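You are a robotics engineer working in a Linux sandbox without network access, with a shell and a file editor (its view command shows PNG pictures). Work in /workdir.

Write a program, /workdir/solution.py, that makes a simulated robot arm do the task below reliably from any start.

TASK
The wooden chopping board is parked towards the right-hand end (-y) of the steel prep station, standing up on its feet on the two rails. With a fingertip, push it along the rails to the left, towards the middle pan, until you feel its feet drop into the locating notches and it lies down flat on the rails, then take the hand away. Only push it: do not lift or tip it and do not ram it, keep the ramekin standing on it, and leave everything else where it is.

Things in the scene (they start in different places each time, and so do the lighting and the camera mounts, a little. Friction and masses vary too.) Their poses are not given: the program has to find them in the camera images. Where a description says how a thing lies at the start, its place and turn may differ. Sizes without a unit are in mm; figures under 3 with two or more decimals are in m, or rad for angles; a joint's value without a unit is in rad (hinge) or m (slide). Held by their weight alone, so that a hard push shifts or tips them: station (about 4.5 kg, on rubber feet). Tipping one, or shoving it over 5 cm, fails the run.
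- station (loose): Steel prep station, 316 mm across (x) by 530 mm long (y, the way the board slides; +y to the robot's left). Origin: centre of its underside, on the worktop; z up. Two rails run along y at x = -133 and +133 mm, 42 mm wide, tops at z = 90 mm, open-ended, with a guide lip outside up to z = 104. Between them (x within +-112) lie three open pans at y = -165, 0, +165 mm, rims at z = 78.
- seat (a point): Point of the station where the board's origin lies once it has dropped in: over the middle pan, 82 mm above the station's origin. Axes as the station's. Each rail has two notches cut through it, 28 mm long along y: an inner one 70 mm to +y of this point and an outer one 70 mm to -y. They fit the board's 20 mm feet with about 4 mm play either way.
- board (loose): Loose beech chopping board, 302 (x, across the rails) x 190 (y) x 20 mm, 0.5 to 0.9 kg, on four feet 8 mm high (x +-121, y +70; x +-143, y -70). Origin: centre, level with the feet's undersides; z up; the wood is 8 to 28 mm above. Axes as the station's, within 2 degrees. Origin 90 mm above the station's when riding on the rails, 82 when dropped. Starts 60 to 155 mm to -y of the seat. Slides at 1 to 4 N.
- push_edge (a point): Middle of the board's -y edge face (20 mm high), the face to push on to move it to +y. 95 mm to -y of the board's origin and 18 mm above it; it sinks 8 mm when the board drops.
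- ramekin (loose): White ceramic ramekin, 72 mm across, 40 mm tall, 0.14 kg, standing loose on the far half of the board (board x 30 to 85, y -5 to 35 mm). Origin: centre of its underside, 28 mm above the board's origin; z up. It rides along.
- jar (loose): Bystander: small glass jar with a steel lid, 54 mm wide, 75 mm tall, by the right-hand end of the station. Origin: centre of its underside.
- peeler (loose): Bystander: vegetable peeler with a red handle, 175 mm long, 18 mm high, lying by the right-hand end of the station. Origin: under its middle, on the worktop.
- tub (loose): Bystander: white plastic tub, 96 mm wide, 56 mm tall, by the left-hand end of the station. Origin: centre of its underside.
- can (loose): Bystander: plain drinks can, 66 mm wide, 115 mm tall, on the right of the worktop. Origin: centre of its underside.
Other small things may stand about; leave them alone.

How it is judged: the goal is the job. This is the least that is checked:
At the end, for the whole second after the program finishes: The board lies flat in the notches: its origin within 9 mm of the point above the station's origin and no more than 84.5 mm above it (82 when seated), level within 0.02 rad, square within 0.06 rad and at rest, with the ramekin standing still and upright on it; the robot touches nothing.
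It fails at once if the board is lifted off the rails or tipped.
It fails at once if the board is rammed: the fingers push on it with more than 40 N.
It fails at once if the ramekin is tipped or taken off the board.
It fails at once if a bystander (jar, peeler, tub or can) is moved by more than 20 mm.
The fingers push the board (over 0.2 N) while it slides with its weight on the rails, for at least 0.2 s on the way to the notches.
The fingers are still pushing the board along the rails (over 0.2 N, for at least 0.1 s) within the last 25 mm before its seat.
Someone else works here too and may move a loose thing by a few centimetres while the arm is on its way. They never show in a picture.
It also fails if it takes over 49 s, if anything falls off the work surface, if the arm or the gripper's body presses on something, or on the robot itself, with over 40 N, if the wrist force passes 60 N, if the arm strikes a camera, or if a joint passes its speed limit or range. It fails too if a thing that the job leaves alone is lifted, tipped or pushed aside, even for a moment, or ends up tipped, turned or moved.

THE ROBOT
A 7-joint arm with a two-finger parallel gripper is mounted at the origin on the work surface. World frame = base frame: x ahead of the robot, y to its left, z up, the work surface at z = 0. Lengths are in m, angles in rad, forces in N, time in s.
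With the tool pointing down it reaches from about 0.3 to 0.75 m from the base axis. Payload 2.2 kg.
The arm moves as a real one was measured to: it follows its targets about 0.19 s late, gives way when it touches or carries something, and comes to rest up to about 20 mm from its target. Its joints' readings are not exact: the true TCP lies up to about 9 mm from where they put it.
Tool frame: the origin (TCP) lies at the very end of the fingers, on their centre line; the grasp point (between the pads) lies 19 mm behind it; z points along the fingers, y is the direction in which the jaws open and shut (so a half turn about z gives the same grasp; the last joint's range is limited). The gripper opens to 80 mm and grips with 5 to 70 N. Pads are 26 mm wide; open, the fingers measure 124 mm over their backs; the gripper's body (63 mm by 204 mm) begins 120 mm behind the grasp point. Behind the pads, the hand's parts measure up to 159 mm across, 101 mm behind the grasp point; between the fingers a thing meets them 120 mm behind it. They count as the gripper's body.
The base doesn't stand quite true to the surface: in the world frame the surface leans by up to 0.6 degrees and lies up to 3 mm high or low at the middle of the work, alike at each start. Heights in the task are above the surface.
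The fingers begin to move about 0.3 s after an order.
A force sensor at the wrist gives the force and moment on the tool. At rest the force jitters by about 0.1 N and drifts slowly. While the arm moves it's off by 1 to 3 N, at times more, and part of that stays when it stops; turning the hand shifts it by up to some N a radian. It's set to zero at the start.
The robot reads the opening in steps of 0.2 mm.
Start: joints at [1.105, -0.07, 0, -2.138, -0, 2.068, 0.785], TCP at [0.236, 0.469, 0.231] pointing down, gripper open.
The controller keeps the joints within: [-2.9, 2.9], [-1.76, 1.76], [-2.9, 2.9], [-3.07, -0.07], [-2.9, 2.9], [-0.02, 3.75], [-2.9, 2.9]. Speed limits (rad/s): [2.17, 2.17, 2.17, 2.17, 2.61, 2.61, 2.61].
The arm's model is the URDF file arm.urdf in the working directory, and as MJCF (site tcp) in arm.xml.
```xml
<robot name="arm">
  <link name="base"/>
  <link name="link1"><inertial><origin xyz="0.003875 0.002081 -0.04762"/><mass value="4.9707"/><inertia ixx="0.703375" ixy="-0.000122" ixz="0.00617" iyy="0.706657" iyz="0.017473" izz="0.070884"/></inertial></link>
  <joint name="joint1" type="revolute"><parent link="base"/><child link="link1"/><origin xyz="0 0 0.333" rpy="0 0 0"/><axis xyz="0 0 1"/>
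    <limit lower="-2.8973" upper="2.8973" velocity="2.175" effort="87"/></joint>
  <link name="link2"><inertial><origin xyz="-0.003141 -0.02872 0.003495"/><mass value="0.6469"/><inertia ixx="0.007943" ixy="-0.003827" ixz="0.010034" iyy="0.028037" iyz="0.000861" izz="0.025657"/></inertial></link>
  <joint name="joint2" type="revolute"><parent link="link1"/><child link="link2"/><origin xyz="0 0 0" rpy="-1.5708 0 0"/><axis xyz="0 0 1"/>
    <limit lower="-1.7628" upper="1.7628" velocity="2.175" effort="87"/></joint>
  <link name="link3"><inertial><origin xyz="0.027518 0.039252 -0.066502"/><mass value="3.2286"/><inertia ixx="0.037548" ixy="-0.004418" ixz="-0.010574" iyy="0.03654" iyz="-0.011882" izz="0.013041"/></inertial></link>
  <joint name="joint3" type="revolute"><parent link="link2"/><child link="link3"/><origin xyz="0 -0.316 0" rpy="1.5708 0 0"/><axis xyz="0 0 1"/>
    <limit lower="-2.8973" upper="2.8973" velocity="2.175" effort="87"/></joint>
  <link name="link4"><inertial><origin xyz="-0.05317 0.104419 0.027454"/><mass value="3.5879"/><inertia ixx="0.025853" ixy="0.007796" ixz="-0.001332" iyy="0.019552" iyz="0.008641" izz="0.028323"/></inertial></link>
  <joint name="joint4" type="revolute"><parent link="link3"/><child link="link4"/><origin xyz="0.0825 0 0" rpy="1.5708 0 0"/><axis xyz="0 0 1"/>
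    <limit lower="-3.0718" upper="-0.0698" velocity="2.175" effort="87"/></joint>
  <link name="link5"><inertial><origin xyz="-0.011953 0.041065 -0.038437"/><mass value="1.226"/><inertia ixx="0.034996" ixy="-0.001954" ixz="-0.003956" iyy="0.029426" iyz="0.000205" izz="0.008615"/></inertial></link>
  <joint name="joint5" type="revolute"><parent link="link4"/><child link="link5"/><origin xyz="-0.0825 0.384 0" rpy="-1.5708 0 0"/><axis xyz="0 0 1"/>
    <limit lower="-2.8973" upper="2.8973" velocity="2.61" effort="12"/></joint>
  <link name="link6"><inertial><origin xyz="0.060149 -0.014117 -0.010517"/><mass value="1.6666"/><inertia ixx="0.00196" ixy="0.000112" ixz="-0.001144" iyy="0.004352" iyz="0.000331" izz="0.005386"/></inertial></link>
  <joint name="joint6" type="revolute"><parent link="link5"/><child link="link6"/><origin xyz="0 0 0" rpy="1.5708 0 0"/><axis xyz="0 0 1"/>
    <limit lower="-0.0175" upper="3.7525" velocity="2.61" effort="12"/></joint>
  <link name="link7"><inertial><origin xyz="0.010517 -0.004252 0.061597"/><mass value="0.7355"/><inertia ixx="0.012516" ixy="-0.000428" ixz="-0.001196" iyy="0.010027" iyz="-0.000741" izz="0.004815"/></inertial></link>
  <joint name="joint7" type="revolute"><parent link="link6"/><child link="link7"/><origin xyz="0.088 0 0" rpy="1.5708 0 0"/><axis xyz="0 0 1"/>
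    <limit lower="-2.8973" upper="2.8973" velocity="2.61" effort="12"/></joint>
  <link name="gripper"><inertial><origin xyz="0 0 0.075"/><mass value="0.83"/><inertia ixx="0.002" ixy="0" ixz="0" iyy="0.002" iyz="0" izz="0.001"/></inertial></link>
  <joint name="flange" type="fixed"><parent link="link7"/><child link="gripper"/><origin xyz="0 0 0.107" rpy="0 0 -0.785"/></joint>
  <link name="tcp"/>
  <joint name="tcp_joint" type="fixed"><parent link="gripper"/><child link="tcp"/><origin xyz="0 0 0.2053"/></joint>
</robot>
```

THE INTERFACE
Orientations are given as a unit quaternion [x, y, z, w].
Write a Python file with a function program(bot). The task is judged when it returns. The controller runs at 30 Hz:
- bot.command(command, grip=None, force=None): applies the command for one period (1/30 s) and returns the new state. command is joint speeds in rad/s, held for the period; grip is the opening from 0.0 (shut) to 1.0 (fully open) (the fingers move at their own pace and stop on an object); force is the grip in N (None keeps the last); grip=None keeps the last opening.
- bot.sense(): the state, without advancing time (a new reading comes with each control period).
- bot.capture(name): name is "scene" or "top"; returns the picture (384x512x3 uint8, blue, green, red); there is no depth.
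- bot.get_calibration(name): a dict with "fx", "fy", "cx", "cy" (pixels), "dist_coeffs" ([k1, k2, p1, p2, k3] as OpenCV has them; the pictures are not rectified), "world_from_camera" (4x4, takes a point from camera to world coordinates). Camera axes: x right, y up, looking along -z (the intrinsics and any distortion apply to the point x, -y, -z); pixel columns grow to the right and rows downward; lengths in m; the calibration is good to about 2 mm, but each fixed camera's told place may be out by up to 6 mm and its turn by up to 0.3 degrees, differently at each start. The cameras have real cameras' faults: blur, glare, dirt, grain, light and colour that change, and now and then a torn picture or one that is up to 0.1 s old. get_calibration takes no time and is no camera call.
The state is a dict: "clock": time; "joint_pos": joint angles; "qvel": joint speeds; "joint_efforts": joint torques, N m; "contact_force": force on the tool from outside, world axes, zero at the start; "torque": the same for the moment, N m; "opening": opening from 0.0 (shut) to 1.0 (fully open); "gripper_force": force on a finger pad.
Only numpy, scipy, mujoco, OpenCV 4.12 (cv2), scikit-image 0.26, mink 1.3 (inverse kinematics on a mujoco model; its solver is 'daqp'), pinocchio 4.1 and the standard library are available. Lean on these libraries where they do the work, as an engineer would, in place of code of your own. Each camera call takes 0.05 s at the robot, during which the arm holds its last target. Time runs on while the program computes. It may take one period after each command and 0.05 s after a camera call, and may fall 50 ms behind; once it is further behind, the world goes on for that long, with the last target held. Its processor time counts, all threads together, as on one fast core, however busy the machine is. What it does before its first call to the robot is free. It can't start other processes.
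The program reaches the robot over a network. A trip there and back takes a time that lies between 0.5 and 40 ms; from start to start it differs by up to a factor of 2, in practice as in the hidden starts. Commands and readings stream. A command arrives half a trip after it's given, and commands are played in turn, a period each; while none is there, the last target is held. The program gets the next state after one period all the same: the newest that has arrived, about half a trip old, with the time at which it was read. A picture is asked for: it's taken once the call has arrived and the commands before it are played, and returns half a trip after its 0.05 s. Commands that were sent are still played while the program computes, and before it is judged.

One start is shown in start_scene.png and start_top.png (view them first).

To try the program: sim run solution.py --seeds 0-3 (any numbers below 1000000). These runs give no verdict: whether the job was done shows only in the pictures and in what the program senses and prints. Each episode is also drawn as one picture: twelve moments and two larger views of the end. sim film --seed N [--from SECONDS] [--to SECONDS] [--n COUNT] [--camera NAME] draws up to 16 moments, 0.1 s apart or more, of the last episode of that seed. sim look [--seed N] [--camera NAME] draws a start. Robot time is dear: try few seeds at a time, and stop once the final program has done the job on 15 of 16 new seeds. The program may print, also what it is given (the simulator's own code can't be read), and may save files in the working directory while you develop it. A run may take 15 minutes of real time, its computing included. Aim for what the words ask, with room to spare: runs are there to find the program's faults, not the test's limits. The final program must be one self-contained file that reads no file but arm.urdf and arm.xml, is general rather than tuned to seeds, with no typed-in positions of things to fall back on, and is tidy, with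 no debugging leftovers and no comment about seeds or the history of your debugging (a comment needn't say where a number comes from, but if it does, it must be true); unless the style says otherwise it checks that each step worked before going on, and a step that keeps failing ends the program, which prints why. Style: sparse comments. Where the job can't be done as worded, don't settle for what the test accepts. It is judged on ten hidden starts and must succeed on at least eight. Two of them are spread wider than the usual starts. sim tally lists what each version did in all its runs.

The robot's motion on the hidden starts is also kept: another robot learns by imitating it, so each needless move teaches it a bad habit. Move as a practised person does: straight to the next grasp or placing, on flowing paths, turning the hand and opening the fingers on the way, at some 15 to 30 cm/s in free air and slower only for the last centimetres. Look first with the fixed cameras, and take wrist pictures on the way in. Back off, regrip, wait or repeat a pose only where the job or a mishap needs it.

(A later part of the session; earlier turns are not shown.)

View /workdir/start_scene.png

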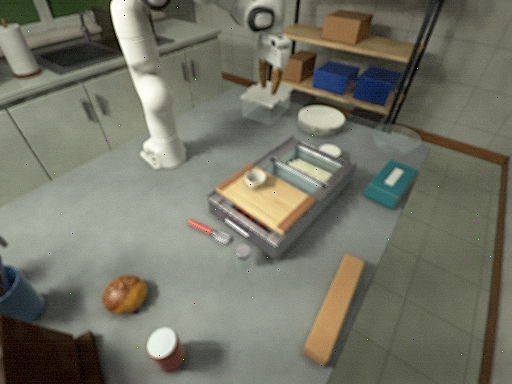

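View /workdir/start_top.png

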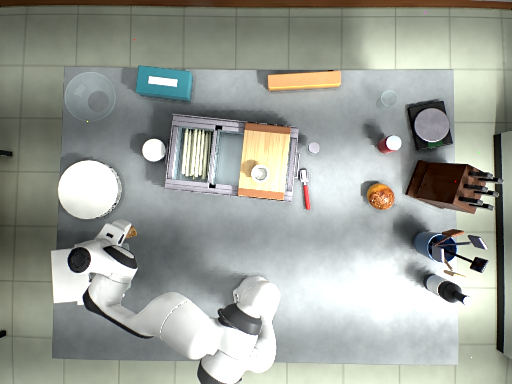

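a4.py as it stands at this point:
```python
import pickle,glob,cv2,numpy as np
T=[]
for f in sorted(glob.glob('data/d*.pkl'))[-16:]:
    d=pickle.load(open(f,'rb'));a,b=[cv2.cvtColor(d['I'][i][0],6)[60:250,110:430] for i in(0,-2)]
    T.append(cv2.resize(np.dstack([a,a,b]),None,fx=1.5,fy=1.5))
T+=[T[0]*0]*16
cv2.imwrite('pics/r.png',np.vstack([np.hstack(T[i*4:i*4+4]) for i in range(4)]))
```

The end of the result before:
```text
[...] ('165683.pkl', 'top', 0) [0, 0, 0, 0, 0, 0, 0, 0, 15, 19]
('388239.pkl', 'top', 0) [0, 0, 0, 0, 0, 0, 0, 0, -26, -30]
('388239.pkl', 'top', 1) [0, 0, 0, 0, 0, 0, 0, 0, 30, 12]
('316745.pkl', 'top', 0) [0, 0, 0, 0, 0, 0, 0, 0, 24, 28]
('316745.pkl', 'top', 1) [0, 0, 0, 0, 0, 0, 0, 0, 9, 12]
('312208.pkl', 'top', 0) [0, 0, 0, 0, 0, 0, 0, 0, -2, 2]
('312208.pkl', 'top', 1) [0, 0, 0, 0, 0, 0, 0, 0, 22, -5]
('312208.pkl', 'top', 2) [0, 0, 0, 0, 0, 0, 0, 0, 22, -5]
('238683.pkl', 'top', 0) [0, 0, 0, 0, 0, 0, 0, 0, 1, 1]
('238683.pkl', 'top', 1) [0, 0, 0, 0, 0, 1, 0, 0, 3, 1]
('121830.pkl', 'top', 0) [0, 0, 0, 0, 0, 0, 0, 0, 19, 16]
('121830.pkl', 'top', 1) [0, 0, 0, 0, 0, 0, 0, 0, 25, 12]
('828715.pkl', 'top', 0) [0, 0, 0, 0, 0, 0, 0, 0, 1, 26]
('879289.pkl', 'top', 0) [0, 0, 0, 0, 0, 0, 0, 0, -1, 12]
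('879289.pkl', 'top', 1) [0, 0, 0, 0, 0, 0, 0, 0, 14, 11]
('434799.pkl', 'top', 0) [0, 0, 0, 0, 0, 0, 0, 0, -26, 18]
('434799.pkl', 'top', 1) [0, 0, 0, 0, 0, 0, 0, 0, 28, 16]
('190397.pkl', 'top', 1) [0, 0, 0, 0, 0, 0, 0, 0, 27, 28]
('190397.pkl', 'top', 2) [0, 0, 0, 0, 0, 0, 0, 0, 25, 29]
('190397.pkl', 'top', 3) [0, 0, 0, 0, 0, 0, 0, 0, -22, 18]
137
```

```bash
cd /workdir; sim run solution.py --seeds 100-107 | grep -v -E "drawn|printed"
```

```text
seed 100: ran (10.45 s)
  peaks (forces smoothed over 0.04 s; joint_speed as a share of its limit): {'wrist_N': 9.91, 'joint_speed': 0.34}
    The board is 99 mm from its seat.
    Done: the board caught in the notches and is seen +6 mm from the seat.
seed 101: ran (10.15 s)
  peaks (forces smoothed over 0.04 s; joint_speed as a share of its limit): {'wrist_N': 8.66, 'joint_speed': 0.32}
    The board is 69 mm from its seat.
    Done: the board caught in the notches and is seen +5 mm from the seat.
seed 102: ran (10.52 s)
  peaks (forces smoothed over 0.04 s; joint_speed as a share of its limit): {'wrist_N': 8.93, 'joint_speed': 0.34}
    The board is 111 mm from its seat.
    Done: the board caught in the notches and is seen +5 mm from the seat.
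seed 103: ran (11.52 s)
  peaks (forces smoothed over 0.04 s; joint_speed as a share of its limit): {'wrist_N': 9.07, 'joint_speed': 0.47}
    The board is 147 mm from its seat.
    Done: the board caught in the notches and is seen +7 mm from the seat.
seed 104: ran (9.96 s)
  peaks (forces smoothed over 0.04 s; joint_speed as a share of its limit): {'wrist_N': 10.19, 'joint_speed': 0.33}
    The board is 85 mm from its seat.
    Done: the board caught in the notches and is seen +4 mm from the seat.
seed 105: ran (10.32 s)
  peaks (forces smoothed over 0.04 s; joint_speed as a share of its limit): {'wrist_N': 9.46, 'joint_speed': 0.3}
    The board is 139 mm from its seat.
    Done: the board caught in the notches and is seen +3 mm from the seat.
seed 106: ran (11.22 s)
  peaks (forces smoothed over 0.04 s; joint_speed as a share of its limit): {'wrist_N': 9.16, 'joint_speed': 0.33}
    The board is 142 mm from its seat.
    Done: the board caught in the notches and is seen +6 mm from the seat.
seed 107: ran (11.42 s)
  peaks (forces smoothed over 0.04 s; joint_speed as a share of its limit): {'wrist_N': 8.86, 'joint_speed': 0.34}
    The board is 147 mm from its seat.
    Done: the board caught in the notches and is seen +6 mm from the seat.
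8 run
```

```bash
cd /workdir; sim run solution.py --seeds 108-115 | grep -v -E "drawn|printed"
python3 - <<'E'
import cv2,glob,numpy as np
T=[]
for s in range(100,116):
    im=cv2.imread(glob.glob(f'pics/film_*_{s}.png')[0])[790:1060,720:1080]
    im=cv2.resize(im,(480,360),interpolation=2);cv2.putText(im,str(s),(5,20),0,.7,(0,255,255),2);T.append(im)
cv2.imwrite('pics/r.png',np.vstack([np.hstack(T[i*4:i*4+4]) for i in range(4)]))
E
sim film --seed 103 --from 7 --to 10 --n 6 --camera scene; sim tally
```

View /workdir/pics/r.png

```text
seed 108: ran (11.18 s)
  peaks (forces smoothed over 0.04 s; joint_speed as a share of its limit): {'wrist_N': 9.21, 'joint_speed': 0.34}
    The board is 150 mm from its seat.
    Done: the board caught in the notches and is seen +2 mm from the seat.
seed 109: ran (11.22 s)
  peaks (forces smoothed over 0.04 s; joint_speed as a share of its limit): {'wrist_N': 10.3, 'joint_speed': 0.33}
    The board is 137 mm from its seat.
    Done: the board caught in the notches and is seen +2 mm from the seat.
seed 110: ran (10.02 s)
  peaks (forces smoothed over 0.04 s; joint_speed as a share of its limit): {'wrist_N': 8.72, 'joint_speed': 0.33}
    The board is 75 mm from its seat.
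    Done: the board caught in the notches and is seen +4 mm from the seat.
seed 111: ran (11.62 s)
  peaks (forces smoothed over 0.04 s; joint_speed as a share of its limit): {'wrist_N': 8.97, 'joint_speed': 0.37}
    The board is 148 mm from its seat.
    Done: the board caught in the notches and is seen +3 mm from the seat.
seed 112: ran (9.59 s)
  peaks (forces smoothed over 0.04 s; joint_speed as a share of its limit): {'wrist_N': 9.19, 'joint_speed': 0.31}
    The board is 109 mm from its seat.
    Done: the board caught in the notches and is seen +4 mm from the seat.
seed 113: ran (9.55 s)
  peaks (forces smoothed over 0.04 s; joint_speed as a share of its limit): {'wrist_N': 9.21, 'joint_speed': 0.34}
    The board is 65 mm from its seat.
    Done: the board caught in the notches and is seen +0 mm from the seat.
seed 114: ran (11.32 s)
  peaks (forces smoothed over 0.04 s; joint_speed as a share of its limit): {'wrist_N': 9.08, 'joint_speed': 0.41}
    The board is 97 mm from its seat.
    Done: the board caught in the notches and is seen +4 mm from the seat.
seed 115: ran (11.22 s)
  peaks (forces smoothed over 0.04 s; joint_speed as a share of its limit): {'wrist_N': 9.11, 'joint_speed': 0.36}
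    The board is 146 mm from its seat.
    Done: the board caught in the notches and is seen +3 mm from the seat.
8 run
picture: /workdir/pics/part_0_103.png
version 1, grab.py: 2 runs, on seeds 0-1; peak wrist force 0 N, highest fall 0 mm, largest shift of a thing to be left alone 0 mm
version 2, grab.py: 14 runs, on seeds 2-15; peak wrist force 0 N, highest fall 0 mm, largest shift of a thing to be left alone 0 mm
version 3, exp.py: 3 runs, on seeds 2-4; peak wrist force 12 N, highest fall 2 mm, largest shift of a thing to be left alone 0 mm
version 4, dev.py: 6 runs, on seeds 7-12; peak wrist force 10 N, highest fall 3 mm, largest shift of a thing to be left alone 0 mm
version 5, dev.py: 8 runs, on seeds 16-23; peak wrist force 11 N, highest fall 3 mm, largest shift of a thing to be left alone 0 mm
version 6, injA.py: 3 runs, on seeds 24-26; peak wrist force 16 N, highest fall 2 mm, largest shift of a thing to be left alone 0 mm
version 7, injB.py: 1 runs, on seeds 27; peak wrist force 8 N, highest fall 1 mm, largest shift of a thing to be left alone 0 mm
version 8, injC.py: 1 runs, on seeds 28; peak wrist force 10 N, highest fall 3 mm, largest shift of a thing to be left alone 0 mm
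version 9, solution.py as it stands: 16 runs, on seeds 100-115; peak wrist force 10 N, highest fall 3 mm, largest shift of a thing to be left alone 0 mm
```

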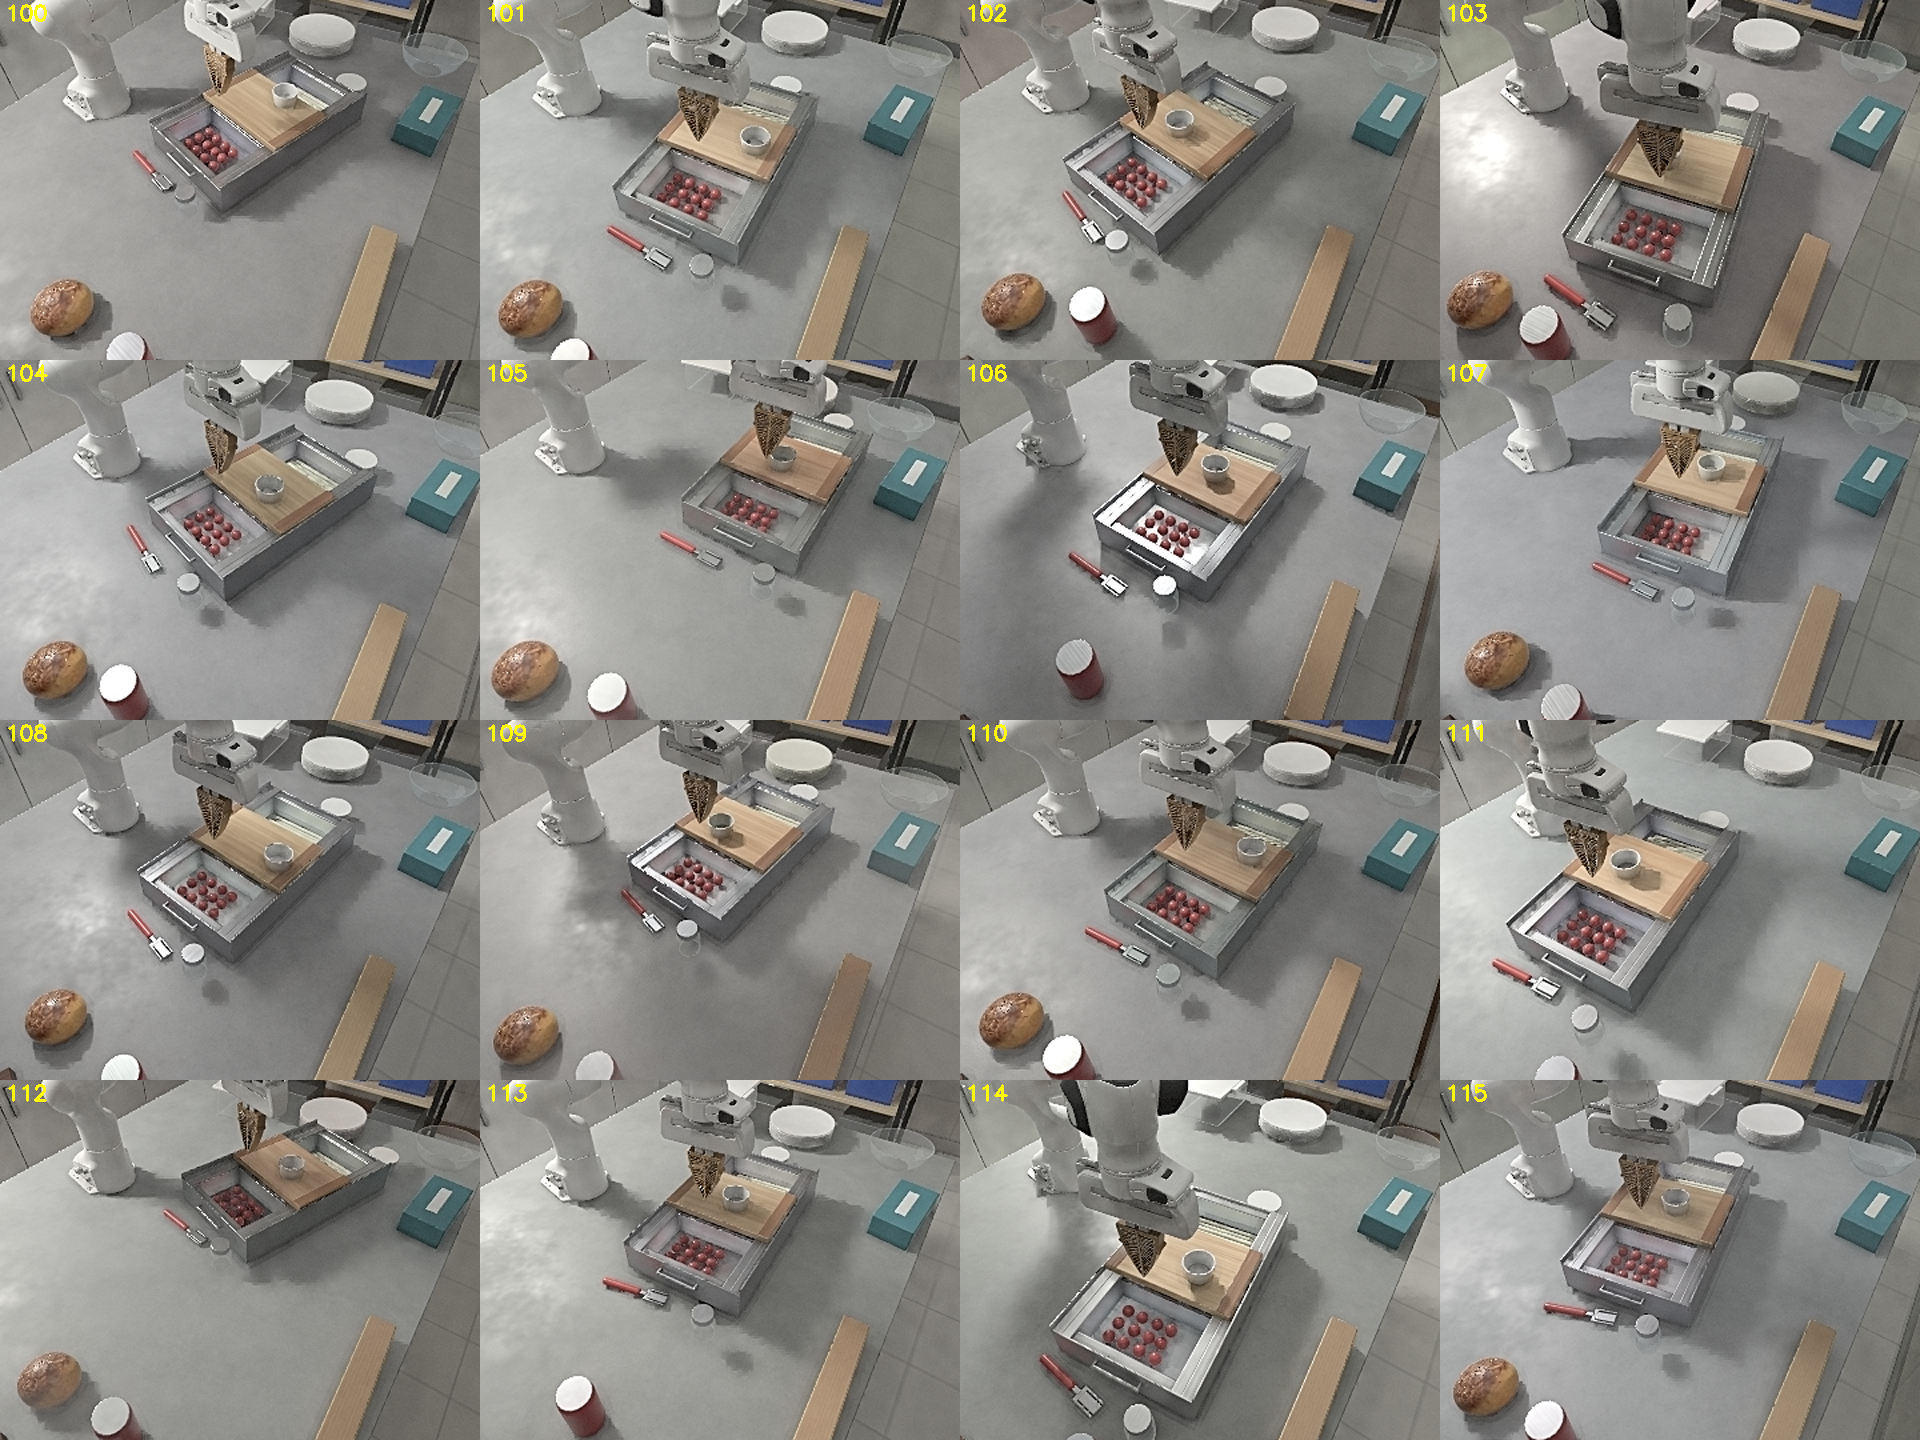

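```bash
cd /workdir; cat solution.py > probe.py; cat >> probe.py <<'E'
def program(bot):
    arm=Arm(bot);e=Eyes(bot,arm);seat_board(arm,e);Z=[]
    for c in([-.12,-.06],[-.12,.06],[.12,.06],[.12,-.06]):
        arm.head_for(.2,xy=place(e.board,c,0)[:2]);arm.run();arm.head_for(.12,z=.13);arm.run()
        arm.head_for(.015,z=.1)
        for _ in range(12):arm.tick()
        arm.tare()
        while arm.remaining>0 and arm.force[2]<1.5:arm.tick()
        Z.append(round(arm.tcp[2]*1e3,1));arm.halt();arm.head_for(.15,z=.19);arm.run()
    print(np.array(Z))
E
sim run probe.py --seeds 112-113 | grep -v drawn; cp pics/film_*_103.png pics/a.png; cp pics/film_*_114.png pics/b.png
```

View /workdir/pics/a.png

View /workdir/pics/b.png

```text
seed 112: ran (27.89 s)
  peaks (forces smoothed over 0.04 s; joint_speed as a share of its limit): {'wrist_N': 9.19, 'joint_speed': 0.31}
  printed:
    The board is 109 mm from its seat.
    Done: the board caught in the notches and is seen +4 mm from the seat.
    [111.8 112.4 112.9 112.2]
seed 113: ran (27.98 s)
  peaks (forces smoothed over 0.04 s; joint_speed as a share of its limit): {'wrist_N': 9.21, 'joint_speed': 0.36}
  printed:
    The board is 65 mm from its seat.
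    Done: the board caught in the notches and is seen +0 mm from the seat.
    [110.9 111.3 112.3 112. ]
2 run
```

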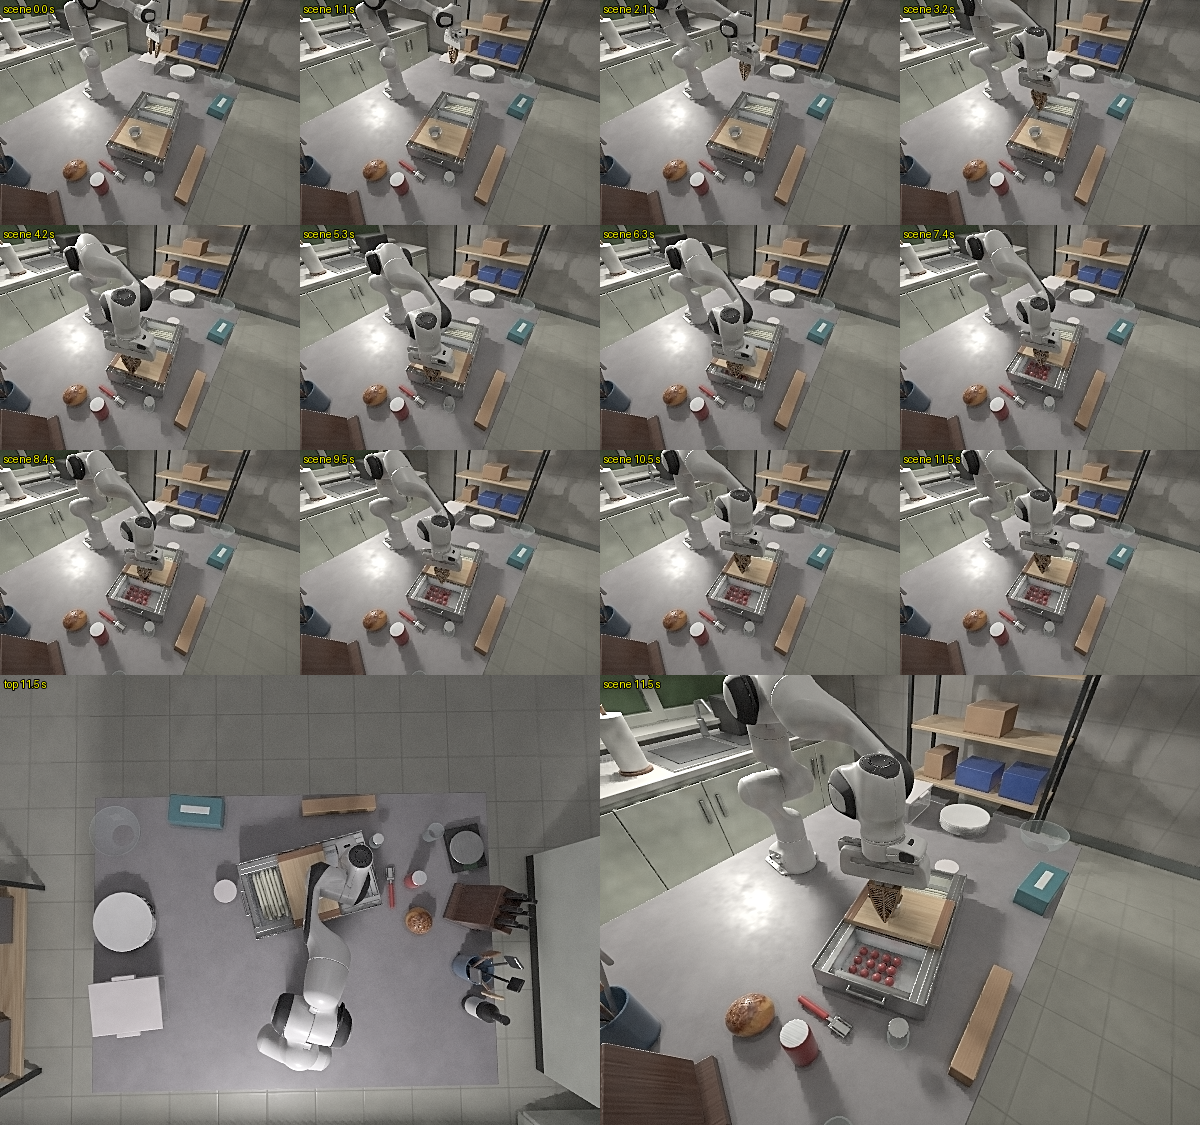

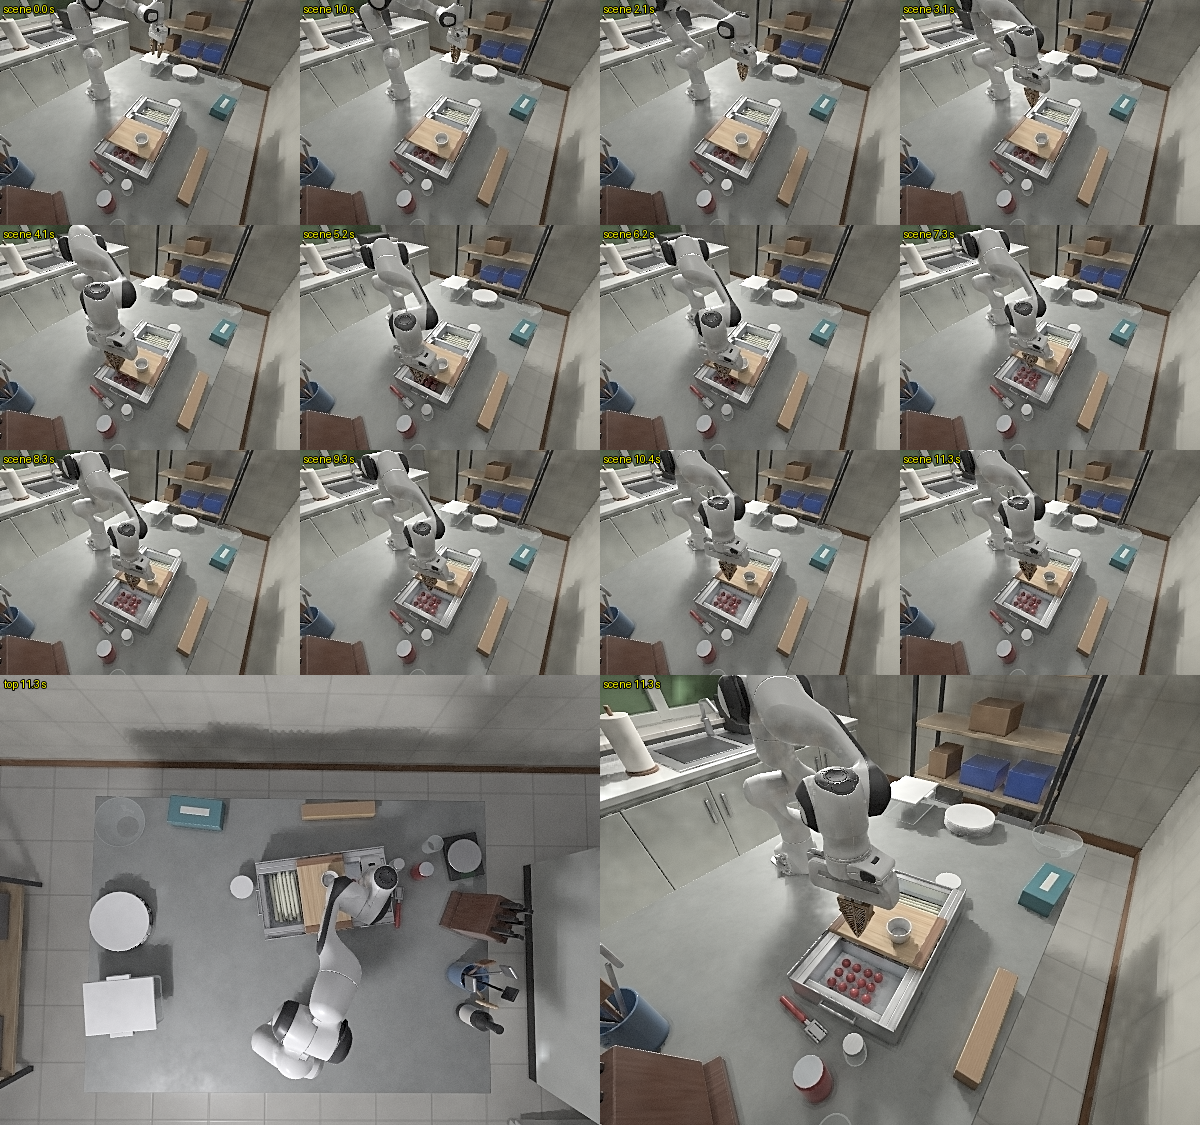

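```bash
cd /workdir; sed -i 's/for c in(\[-.12,-.06\].*/for c in([.125,-.14],[.125,-.05],[-.125,-.05],[-.125,-.14]):/; s/arm.head_for(.015,z=.1)/arm.head_for(.015,z=.075)/' probe.py; sim run probe.py --seeds 103; cp $(ls -t pics/film_*_103.png | head -1) pics/a.png
mkdir -p dev; mv a[1-4].py t[1-5].py dev.py dev_tail.py exp*.py inj?.py grab.py mont.py pl.py probe.py vis.py map.txt data dev/; ls; sim tally | grep solution
```

View /workdir/pics/a.png

```text
seed 103: ran (32.58 s)
  peaks (forces smoothed over 0.04 s; joint_speed as a share of its limit): {'wrist_N': 9.07, 'joint_speed': 0.47}
  printed:
    The board is 147 mm from its seat.
    Done: the board caught in the notches and is seen +7 mm from the seat.
    [ 92.2 112.2 111.   91.1]
seed 103 drawn, picture: /workdir/pics/film_57_103.png
1 run
arm.urdf
arm.xml
dev
pics
solution.py
start_scene.png
start_top.png
version 9, solution.py as it stands: 16 runs, on seeds 100-115; peak wrist force 10 N, highest fall 3 mm, largest shift of a thing to be left alone 0 mm
```

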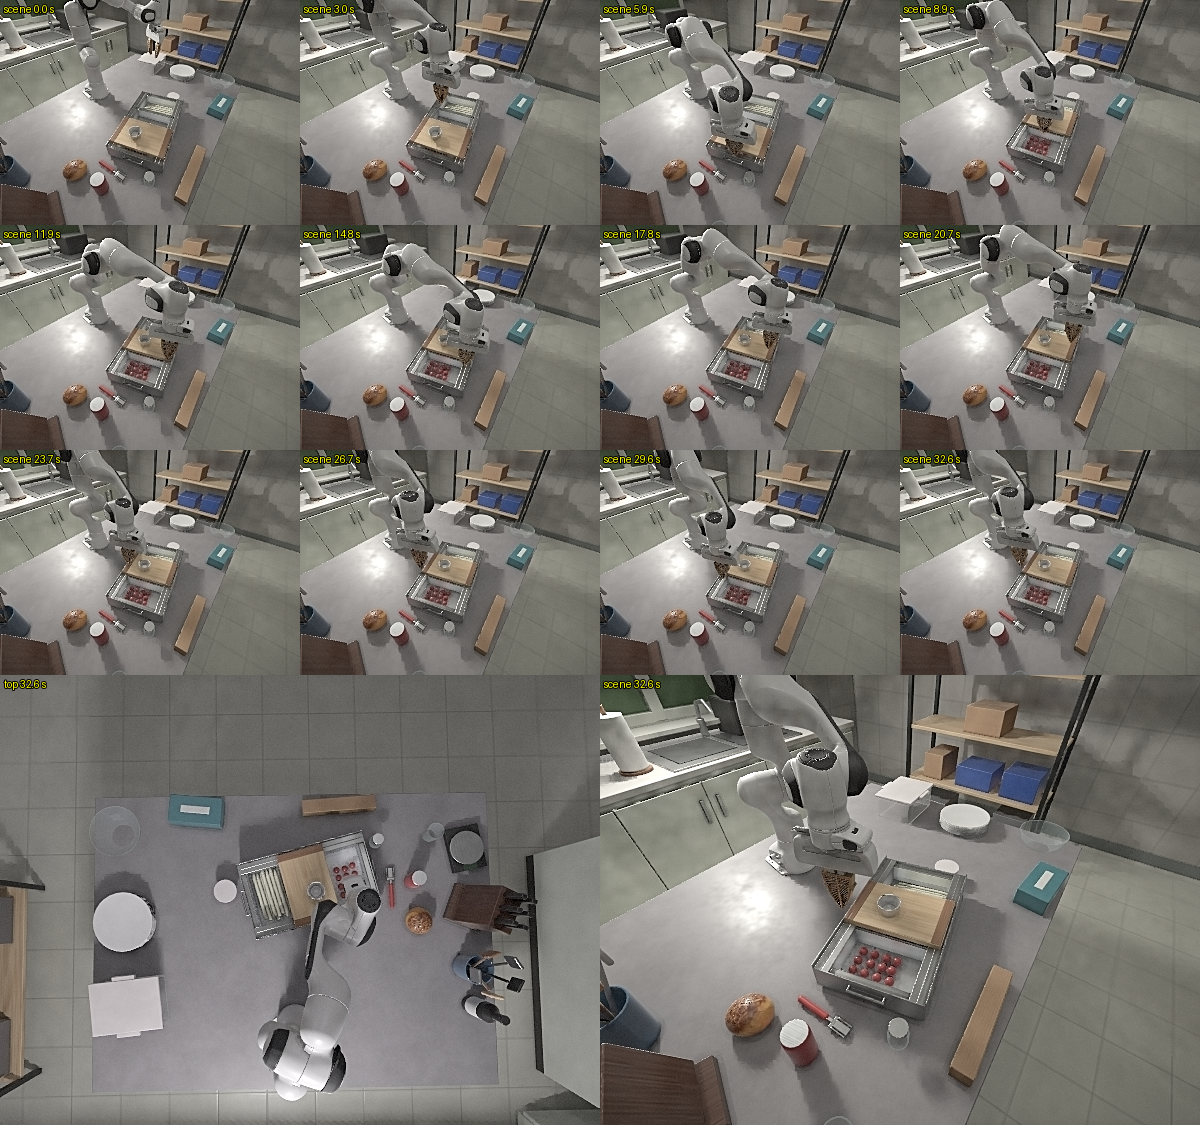

